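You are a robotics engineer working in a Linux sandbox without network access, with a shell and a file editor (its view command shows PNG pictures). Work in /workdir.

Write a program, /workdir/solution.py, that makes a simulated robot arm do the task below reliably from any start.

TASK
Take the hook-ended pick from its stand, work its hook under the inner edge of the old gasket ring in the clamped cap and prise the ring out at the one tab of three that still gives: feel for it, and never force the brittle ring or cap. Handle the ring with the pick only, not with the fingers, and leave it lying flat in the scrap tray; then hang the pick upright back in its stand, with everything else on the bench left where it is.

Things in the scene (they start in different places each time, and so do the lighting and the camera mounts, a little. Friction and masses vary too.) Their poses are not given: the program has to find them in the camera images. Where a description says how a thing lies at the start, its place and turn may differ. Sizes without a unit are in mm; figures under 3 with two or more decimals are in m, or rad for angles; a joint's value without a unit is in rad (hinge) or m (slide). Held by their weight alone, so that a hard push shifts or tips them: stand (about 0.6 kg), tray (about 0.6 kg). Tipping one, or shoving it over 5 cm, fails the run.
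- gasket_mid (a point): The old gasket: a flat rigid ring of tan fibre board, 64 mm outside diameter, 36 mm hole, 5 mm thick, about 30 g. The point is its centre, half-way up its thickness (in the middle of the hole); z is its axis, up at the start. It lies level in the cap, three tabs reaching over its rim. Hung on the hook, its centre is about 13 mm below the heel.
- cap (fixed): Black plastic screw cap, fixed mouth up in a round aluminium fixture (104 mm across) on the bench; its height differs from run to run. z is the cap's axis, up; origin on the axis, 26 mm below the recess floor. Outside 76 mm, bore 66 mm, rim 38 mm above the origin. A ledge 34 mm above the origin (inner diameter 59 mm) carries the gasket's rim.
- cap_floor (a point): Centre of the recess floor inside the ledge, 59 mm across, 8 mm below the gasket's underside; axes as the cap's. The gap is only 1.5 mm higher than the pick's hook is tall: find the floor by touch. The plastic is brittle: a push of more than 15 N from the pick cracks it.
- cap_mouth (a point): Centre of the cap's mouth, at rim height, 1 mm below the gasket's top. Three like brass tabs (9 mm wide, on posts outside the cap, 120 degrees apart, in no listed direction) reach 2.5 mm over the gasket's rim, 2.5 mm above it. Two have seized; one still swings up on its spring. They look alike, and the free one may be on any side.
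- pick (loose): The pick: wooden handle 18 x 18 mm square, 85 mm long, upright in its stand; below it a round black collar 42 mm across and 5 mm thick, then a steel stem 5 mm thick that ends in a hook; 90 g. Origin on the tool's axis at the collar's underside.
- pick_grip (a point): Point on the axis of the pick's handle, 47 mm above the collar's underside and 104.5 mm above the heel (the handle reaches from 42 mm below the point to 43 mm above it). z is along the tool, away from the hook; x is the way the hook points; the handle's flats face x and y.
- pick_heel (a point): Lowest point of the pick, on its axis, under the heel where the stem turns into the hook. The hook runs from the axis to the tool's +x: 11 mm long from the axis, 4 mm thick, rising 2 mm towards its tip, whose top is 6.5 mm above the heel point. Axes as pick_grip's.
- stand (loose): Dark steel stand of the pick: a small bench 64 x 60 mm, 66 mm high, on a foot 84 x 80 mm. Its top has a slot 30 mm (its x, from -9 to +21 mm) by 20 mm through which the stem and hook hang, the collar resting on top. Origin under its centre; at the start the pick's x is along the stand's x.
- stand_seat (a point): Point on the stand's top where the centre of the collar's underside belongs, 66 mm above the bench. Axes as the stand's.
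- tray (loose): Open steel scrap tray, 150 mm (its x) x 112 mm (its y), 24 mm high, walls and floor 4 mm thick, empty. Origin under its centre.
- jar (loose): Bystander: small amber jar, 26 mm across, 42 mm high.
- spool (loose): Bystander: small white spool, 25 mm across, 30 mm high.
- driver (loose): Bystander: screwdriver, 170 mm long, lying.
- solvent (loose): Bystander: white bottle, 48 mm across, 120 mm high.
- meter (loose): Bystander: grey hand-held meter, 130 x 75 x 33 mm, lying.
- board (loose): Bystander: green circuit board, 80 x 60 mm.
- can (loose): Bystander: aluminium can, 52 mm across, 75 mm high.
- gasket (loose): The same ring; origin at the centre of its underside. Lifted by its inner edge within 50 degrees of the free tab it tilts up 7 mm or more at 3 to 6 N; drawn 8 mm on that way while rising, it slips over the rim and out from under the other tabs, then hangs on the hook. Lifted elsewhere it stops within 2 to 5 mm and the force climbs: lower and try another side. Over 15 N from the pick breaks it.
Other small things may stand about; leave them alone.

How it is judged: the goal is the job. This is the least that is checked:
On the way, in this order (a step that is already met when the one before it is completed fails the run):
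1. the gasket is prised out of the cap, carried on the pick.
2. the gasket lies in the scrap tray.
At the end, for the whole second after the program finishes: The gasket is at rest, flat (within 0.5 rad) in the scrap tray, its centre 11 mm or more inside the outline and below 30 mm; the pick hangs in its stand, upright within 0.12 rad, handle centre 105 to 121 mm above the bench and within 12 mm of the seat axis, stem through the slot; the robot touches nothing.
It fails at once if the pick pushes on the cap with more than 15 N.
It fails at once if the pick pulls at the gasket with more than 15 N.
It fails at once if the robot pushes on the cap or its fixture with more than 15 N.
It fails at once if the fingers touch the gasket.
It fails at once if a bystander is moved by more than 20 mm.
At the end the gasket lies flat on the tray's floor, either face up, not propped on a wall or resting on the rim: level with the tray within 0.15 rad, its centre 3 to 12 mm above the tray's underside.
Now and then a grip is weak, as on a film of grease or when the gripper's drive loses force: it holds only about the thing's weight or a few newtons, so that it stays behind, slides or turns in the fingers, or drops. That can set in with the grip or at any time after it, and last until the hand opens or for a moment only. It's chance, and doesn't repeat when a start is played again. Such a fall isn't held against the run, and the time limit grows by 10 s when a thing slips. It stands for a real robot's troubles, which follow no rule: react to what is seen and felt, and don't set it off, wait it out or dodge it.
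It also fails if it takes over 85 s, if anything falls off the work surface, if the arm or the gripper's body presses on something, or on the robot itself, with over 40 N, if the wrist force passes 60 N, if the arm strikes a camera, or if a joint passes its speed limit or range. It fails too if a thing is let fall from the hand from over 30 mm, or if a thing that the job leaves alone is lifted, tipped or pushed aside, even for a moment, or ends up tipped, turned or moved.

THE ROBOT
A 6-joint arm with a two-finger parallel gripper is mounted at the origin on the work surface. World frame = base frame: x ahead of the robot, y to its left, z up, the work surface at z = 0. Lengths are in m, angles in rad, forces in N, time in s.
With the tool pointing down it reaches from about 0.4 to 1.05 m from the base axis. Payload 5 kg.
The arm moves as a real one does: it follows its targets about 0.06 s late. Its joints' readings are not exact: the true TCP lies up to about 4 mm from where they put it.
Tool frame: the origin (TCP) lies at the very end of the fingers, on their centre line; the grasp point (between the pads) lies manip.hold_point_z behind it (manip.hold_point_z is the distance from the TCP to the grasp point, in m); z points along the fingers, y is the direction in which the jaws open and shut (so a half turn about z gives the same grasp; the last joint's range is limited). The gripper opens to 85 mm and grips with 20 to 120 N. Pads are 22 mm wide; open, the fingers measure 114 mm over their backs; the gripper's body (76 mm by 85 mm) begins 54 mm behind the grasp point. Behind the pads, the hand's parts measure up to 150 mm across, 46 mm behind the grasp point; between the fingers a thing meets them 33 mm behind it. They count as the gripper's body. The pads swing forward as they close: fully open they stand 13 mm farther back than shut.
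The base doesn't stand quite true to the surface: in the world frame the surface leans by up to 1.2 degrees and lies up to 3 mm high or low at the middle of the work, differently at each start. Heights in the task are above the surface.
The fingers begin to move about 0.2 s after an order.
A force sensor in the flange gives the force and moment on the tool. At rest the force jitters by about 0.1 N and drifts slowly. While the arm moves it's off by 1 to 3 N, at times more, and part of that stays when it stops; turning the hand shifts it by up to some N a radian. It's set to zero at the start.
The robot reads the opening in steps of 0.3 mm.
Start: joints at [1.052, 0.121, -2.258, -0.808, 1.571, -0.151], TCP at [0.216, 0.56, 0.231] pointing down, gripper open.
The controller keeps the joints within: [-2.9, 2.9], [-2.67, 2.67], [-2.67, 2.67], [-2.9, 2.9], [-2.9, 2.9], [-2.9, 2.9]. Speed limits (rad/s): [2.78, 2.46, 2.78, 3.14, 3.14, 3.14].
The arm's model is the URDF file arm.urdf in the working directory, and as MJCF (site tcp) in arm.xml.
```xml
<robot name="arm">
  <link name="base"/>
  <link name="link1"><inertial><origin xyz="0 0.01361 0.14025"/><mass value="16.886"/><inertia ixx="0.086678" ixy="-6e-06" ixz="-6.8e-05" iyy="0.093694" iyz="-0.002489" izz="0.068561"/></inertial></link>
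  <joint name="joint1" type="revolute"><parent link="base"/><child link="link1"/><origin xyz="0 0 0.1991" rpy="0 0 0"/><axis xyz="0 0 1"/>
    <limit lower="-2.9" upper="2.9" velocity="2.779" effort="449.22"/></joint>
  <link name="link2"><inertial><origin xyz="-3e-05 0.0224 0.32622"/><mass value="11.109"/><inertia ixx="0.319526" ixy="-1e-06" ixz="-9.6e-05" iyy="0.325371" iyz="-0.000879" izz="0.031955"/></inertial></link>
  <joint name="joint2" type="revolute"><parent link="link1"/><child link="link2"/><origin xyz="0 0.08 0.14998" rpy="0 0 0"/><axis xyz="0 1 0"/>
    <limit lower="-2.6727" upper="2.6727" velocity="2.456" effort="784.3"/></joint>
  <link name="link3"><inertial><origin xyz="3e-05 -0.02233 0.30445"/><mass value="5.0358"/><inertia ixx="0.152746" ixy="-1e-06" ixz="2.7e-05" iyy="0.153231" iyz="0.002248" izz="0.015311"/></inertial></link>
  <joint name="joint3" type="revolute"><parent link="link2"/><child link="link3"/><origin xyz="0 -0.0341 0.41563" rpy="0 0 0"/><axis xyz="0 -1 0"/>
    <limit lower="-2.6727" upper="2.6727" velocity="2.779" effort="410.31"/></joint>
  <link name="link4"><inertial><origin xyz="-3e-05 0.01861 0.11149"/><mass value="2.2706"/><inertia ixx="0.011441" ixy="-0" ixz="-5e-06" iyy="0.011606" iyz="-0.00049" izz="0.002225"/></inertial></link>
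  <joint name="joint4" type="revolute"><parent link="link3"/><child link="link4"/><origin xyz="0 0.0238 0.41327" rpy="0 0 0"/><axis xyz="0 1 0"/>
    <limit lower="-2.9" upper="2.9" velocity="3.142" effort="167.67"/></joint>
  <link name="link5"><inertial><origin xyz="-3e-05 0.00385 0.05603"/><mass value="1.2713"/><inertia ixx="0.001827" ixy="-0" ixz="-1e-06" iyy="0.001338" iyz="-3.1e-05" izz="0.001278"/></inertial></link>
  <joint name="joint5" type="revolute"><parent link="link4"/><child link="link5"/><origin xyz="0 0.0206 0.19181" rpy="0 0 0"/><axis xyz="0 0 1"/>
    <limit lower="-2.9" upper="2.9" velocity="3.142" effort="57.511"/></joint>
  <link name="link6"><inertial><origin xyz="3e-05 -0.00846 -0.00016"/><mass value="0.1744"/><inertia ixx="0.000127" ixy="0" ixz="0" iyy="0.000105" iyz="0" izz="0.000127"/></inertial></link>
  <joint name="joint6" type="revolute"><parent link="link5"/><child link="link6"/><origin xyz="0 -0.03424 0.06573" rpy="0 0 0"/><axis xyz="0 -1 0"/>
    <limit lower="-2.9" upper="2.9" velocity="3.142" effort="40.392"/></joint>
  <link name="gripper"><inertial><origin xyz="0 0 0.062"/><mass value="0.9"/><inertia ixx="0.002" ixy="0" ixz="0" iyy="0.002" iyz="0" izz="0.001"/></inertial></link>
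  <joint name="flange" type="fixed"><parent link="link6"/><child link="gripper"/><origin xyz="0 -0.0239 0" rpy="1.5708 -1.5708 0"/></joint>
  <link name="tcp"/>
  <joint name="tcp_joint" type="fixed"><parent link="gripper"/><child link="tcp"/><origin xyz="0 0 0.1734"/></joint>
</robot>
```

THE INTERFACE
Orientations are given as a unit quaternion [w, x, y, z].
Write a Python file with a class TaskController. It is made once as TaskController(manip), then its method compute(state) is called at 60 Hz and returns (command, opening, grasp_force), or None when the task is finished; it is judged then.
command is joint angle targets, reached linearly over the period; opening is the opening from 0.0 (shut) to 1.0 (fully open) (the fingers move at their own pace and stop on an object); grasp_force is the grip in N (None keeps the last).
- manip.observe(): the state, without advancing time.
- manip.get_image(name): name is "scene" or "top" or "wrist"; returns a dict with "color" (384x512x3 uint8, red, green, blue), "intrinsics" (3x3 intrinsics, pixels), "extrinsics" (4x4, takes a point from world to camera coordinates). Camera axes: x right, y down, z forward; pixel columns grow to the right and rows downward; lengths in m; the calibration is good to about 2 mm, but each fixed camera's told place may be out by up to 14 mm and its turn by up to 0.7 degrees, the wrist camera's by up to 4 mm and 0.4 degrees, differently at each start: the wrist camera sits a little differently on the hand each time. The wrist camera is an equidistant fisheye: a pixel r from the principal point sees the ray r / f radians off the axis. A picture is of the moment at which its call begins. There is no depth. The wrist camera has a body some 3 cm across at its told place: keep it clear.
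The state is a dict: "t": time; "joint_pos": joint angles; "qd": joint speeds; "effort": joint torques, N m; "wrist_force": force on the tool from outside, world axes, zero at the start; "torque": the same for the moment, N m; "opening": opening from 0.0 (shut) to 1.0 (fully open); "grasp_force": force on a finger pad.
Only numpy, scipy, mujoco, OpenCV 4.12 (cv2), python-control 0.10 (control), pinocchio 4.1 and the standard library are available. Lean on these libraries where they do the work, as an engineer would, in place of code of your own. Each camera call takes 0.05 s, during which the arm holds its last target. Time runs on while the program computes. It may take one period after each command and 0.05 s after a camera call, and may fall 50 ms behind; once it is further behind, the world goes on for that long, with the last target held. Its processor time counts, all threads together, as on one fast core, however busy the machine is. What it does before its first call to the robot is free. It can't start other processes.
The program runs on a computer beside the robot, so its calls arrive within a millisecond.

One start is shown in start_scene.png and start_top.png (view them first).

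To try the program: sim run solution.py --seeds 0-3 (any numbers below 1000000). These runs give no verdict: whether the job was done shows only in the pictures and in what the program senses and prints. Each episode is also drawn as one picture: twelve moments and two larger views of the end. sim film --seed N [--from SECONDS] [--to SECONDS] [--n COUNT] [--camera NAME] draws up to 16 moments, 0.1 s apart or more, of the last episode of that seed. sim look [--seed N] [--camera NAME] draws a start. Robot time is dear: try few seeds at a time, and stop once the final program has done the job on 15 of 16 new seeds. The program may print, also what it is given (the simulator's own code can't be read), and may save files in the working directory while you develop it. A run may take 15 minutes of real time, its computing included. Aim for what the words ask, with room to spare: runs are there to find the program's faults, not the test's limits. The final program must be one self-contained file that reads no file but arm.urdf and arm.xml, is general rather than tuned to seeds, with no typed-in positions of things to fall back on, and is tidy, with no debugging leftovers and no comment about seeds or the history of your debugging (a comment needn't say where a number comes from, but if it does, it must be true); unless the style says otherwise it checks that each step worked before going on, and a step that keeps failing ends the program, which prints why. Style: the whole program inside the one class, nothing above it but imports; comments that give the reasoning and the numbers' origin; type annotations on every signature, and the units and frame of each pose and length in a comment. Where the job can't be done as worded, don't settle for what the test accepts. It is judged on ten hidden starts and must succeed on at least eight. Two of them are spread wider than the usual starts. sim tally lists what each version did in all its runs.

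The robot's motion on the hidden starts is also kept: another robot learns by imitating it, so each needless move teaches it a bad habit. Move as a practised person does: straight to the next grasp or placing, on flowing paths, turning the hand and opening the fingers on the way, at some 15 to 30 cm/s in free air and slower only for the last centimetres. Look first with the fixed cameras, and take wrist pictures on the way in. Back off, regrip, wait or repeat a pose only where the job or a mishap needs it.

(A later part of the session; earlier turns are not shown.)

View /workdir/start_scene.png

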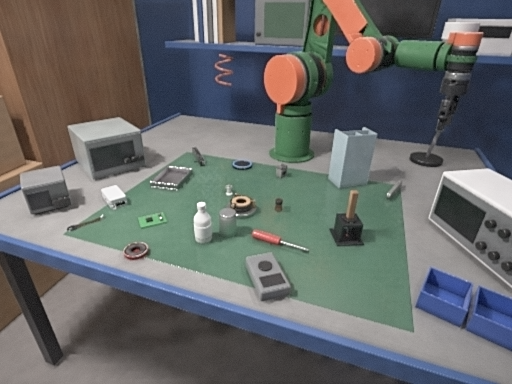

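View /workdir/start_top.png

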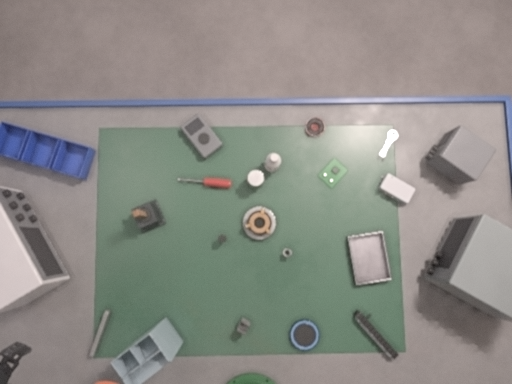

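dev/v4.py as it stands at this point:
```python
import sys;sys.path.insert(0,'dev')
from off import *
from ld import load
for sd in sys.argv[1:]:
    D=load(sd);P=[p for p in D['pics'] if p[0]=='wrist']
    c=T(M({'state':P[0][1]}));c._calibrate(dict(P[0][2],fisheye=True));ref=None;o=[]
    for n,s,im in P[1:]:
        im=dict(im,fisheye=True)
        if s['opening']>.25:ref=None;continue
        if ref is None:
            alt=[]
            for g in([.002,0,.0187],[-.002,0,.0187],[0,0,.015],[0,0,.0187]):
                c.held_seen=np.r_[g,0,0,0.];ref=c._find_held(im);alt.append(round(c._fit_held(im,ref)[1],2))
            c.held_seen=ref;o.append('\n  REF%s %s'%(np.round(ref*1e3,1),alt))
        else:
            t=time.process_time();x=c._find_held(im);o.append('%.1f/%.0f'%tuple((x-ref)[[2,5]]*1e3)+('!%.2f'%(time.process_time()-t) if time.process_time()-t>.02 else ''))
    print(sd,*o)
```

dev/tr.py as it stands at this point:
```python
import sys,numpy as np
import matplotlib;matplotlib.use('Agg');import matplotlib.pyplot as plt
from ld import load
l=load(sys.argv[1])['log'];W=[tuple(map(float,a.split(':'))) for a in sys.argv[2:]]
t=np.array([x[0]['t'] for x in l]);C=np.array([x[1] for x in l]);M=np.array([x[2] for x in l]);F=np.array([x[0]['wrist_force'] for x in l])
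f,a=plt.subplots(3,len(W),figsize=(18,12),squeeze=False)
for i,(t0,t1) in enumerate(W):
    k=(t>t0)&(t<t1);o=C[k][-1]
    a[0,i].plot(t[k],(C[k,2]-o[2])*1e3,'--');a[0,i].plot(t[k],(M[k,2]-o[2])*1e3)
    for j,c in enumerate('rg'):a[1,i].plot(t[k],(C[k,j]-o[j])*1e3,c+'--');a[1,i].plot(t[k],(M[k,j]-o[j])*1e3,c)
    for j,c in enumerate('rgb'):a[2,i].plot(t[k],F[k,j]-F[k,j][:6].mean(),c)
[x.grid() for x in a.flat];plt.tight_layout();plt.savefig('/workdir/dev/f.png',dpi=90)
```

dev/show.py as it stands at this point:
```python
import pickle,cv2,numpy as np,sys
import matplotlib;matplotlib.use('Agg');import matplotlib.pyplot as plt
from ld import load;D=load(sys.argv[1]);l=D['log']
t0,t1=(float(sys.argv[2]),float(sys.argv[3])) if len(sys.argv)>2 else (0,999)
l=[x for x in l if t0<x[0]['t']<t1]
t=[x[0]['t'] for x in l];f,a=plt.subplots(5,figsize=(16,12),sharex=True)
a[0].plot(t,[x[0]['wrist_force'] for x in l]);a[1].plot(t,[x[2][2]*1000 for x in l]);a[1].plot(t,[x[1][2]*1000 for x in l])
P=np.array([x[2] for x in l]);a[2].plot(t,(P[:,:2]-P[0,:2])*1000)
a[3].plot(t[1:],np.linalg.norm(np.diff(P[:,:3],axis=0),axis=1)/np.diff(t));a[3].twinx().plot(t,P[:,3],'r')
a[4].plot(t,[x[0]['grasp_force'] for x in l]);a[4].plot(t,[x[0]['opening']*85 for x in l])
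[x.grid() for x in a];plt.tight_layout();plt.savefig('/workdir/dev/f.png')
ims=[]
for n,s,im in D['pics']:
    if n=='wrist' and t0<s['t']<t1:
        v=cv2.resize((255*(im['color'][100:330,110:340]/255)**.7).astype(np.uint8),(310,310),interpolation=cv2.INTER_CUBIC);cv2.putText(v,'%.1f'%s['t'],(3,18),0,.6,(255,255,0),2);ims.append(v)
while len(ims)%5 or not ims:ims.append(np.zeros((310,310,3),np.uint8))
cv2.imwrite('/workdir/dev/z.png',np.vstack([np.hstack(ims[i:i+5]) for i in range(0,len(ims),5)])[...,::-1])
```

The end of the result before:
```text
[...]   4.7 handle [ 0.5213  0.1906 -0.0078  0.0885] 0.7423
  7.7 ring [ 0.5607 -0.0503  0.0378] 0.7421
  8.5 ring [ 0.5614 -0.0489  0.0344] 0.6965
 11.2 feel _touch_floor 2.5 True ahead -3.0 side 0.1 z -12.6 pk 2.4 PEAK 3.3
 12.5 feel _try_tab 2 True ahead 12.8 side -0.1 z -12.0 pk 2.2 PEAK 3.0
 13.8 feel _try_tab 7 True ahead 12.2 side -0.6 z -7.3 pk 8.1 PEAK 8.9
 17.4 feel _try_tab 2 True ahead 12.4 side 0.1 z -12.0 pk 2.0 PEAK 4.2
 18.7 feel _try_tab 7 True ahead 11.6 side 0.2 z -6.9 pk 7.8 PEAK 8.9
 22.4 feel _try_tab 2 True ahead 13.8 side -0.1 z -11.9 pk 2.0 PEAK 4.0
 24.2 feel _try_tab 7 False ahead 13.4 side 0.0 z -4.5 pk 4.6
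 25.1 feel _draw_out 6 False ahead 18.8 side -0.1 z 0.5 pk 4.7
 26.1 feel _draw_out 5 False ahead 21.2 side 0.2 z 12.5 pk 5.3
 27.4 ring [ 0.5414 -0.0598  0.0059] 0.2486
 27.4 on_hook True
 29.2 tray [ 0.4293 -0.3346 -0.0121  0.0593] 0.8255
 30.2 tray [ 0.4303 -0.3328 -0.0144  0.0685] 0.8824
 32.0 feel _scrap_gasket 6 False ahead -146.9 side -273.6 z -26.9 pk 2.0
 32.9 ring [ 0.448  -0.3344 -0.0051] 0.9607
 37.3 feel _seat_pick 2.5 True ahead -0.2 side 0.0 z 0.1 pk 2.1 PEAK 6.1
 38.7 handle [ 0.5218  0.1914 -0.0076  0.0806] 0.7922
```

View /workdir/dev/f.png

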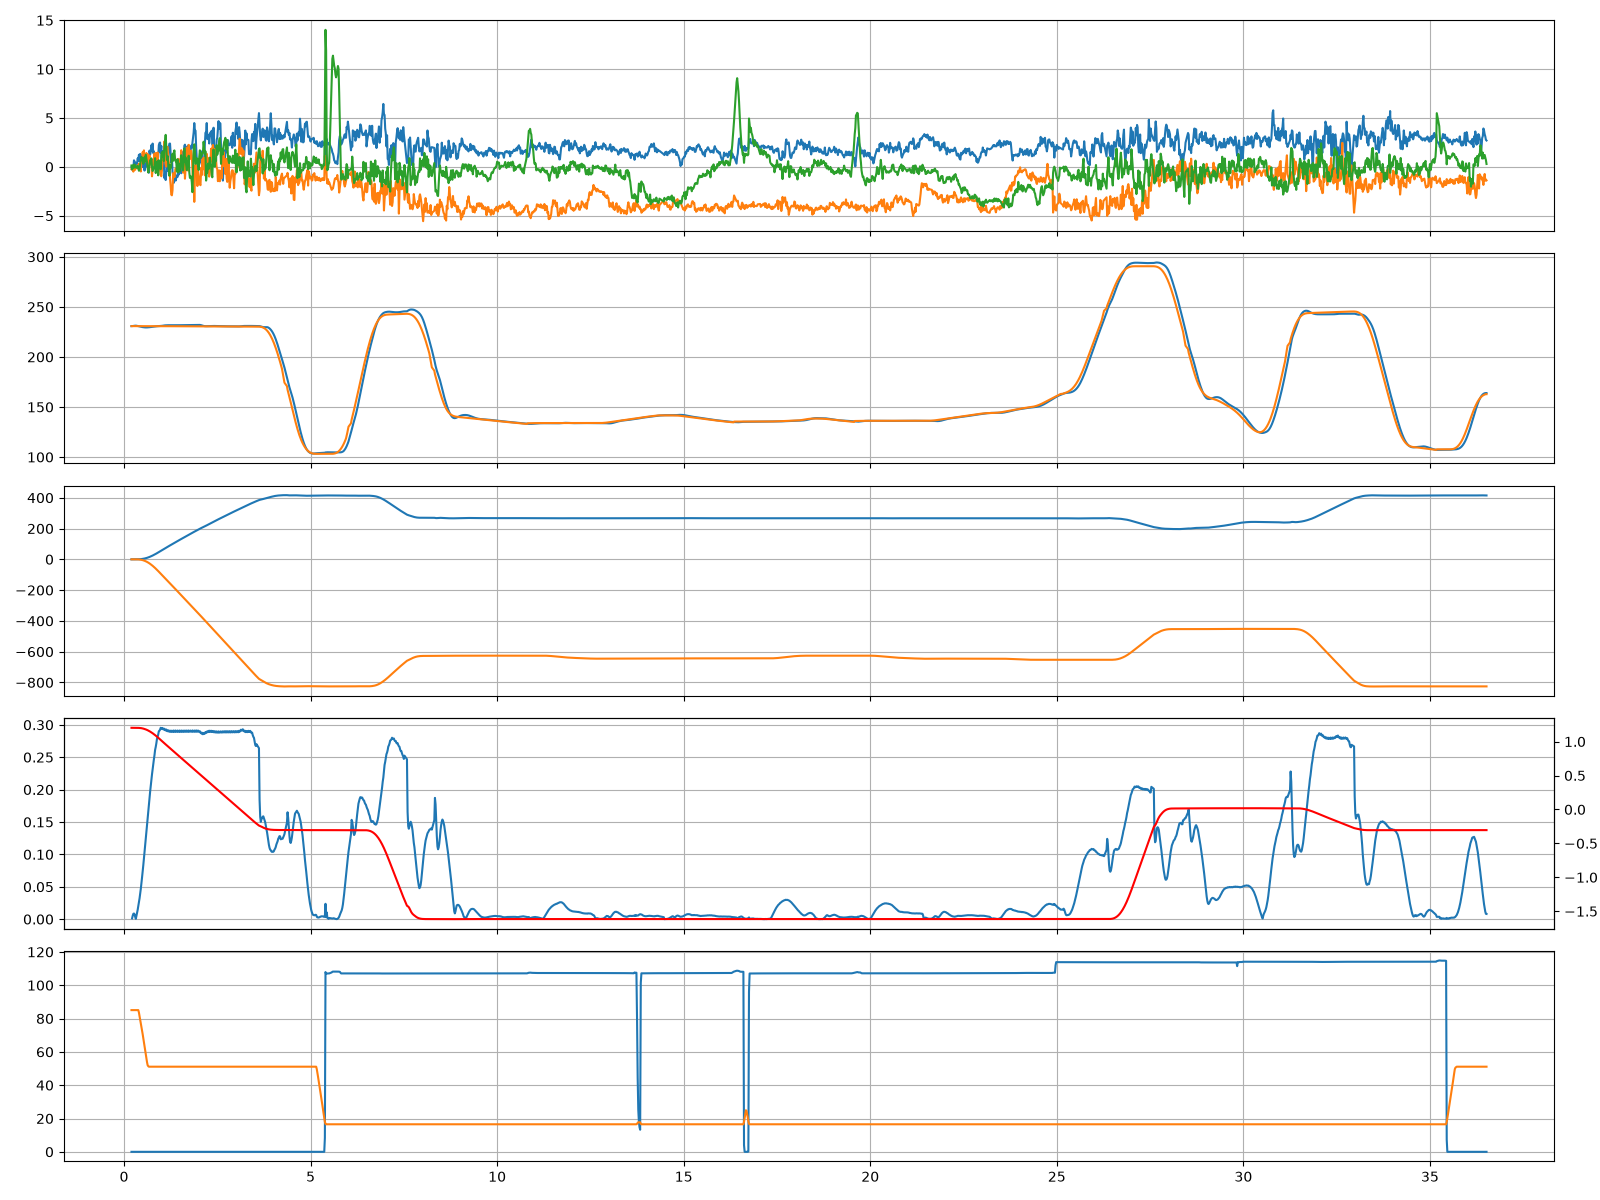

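```bash
cd /workdir; python dev/v4.py 16 17 18 | cut -c1-220; python dev/tr.py 18 3.3:6.3 8.5:11.5 30.3:33; python dev/show.py 18 0 25; python dev/tr.py 18 3.3:6.3 8.5:11.5 30.3:33
```

View /workdir/dev/f.png

View /workdir/dev/z.png

```text
16 
  REF[-0.  -0.6 18.8  0.   3.1 29.9] [0.83, 0.87, 0.86, 0.86] -0.1/-2 -0.2/-5 -0.2/-5 -0.2/-5 -0.1/-3 0.2/-6 0.1/2 0.1/-1 -0.0/-2 -0.1/3 -0.0/2 0.0/3 -0.1/3
17 
  REF[-0.  -0.3 19.2 -0.   0.2 23.5] [0.84, 0.87, 0.87, 0.86] -0.3/-4 0.1/-0 0.0/0 -2.4/4 -2.4/4 -2.3/4 -1.0/7 -1.0/6 -0.9/6 -1.0/6 -0.8/7 -1.0/6 -1.0/5 -0.9/5 -0.9/5
18 
  REF[-0.  -0.7 19.6  0.   4.3 16.5] [0.82, 0.86, 0.86, 0.87] 0.5/2 
  REF[ 0.   0.7 17.5  0.  -3.9 -8.3] [0.89, 0.88, 0.9, 0.9] 0.2/-1 0.1/-5 0.2/-6 0.2/-2 0.1/-1 0.1/-1 0.3/6 0.3/9 0.2/3 0.3/8 0.3/4 0.1/7 0.1/6
```

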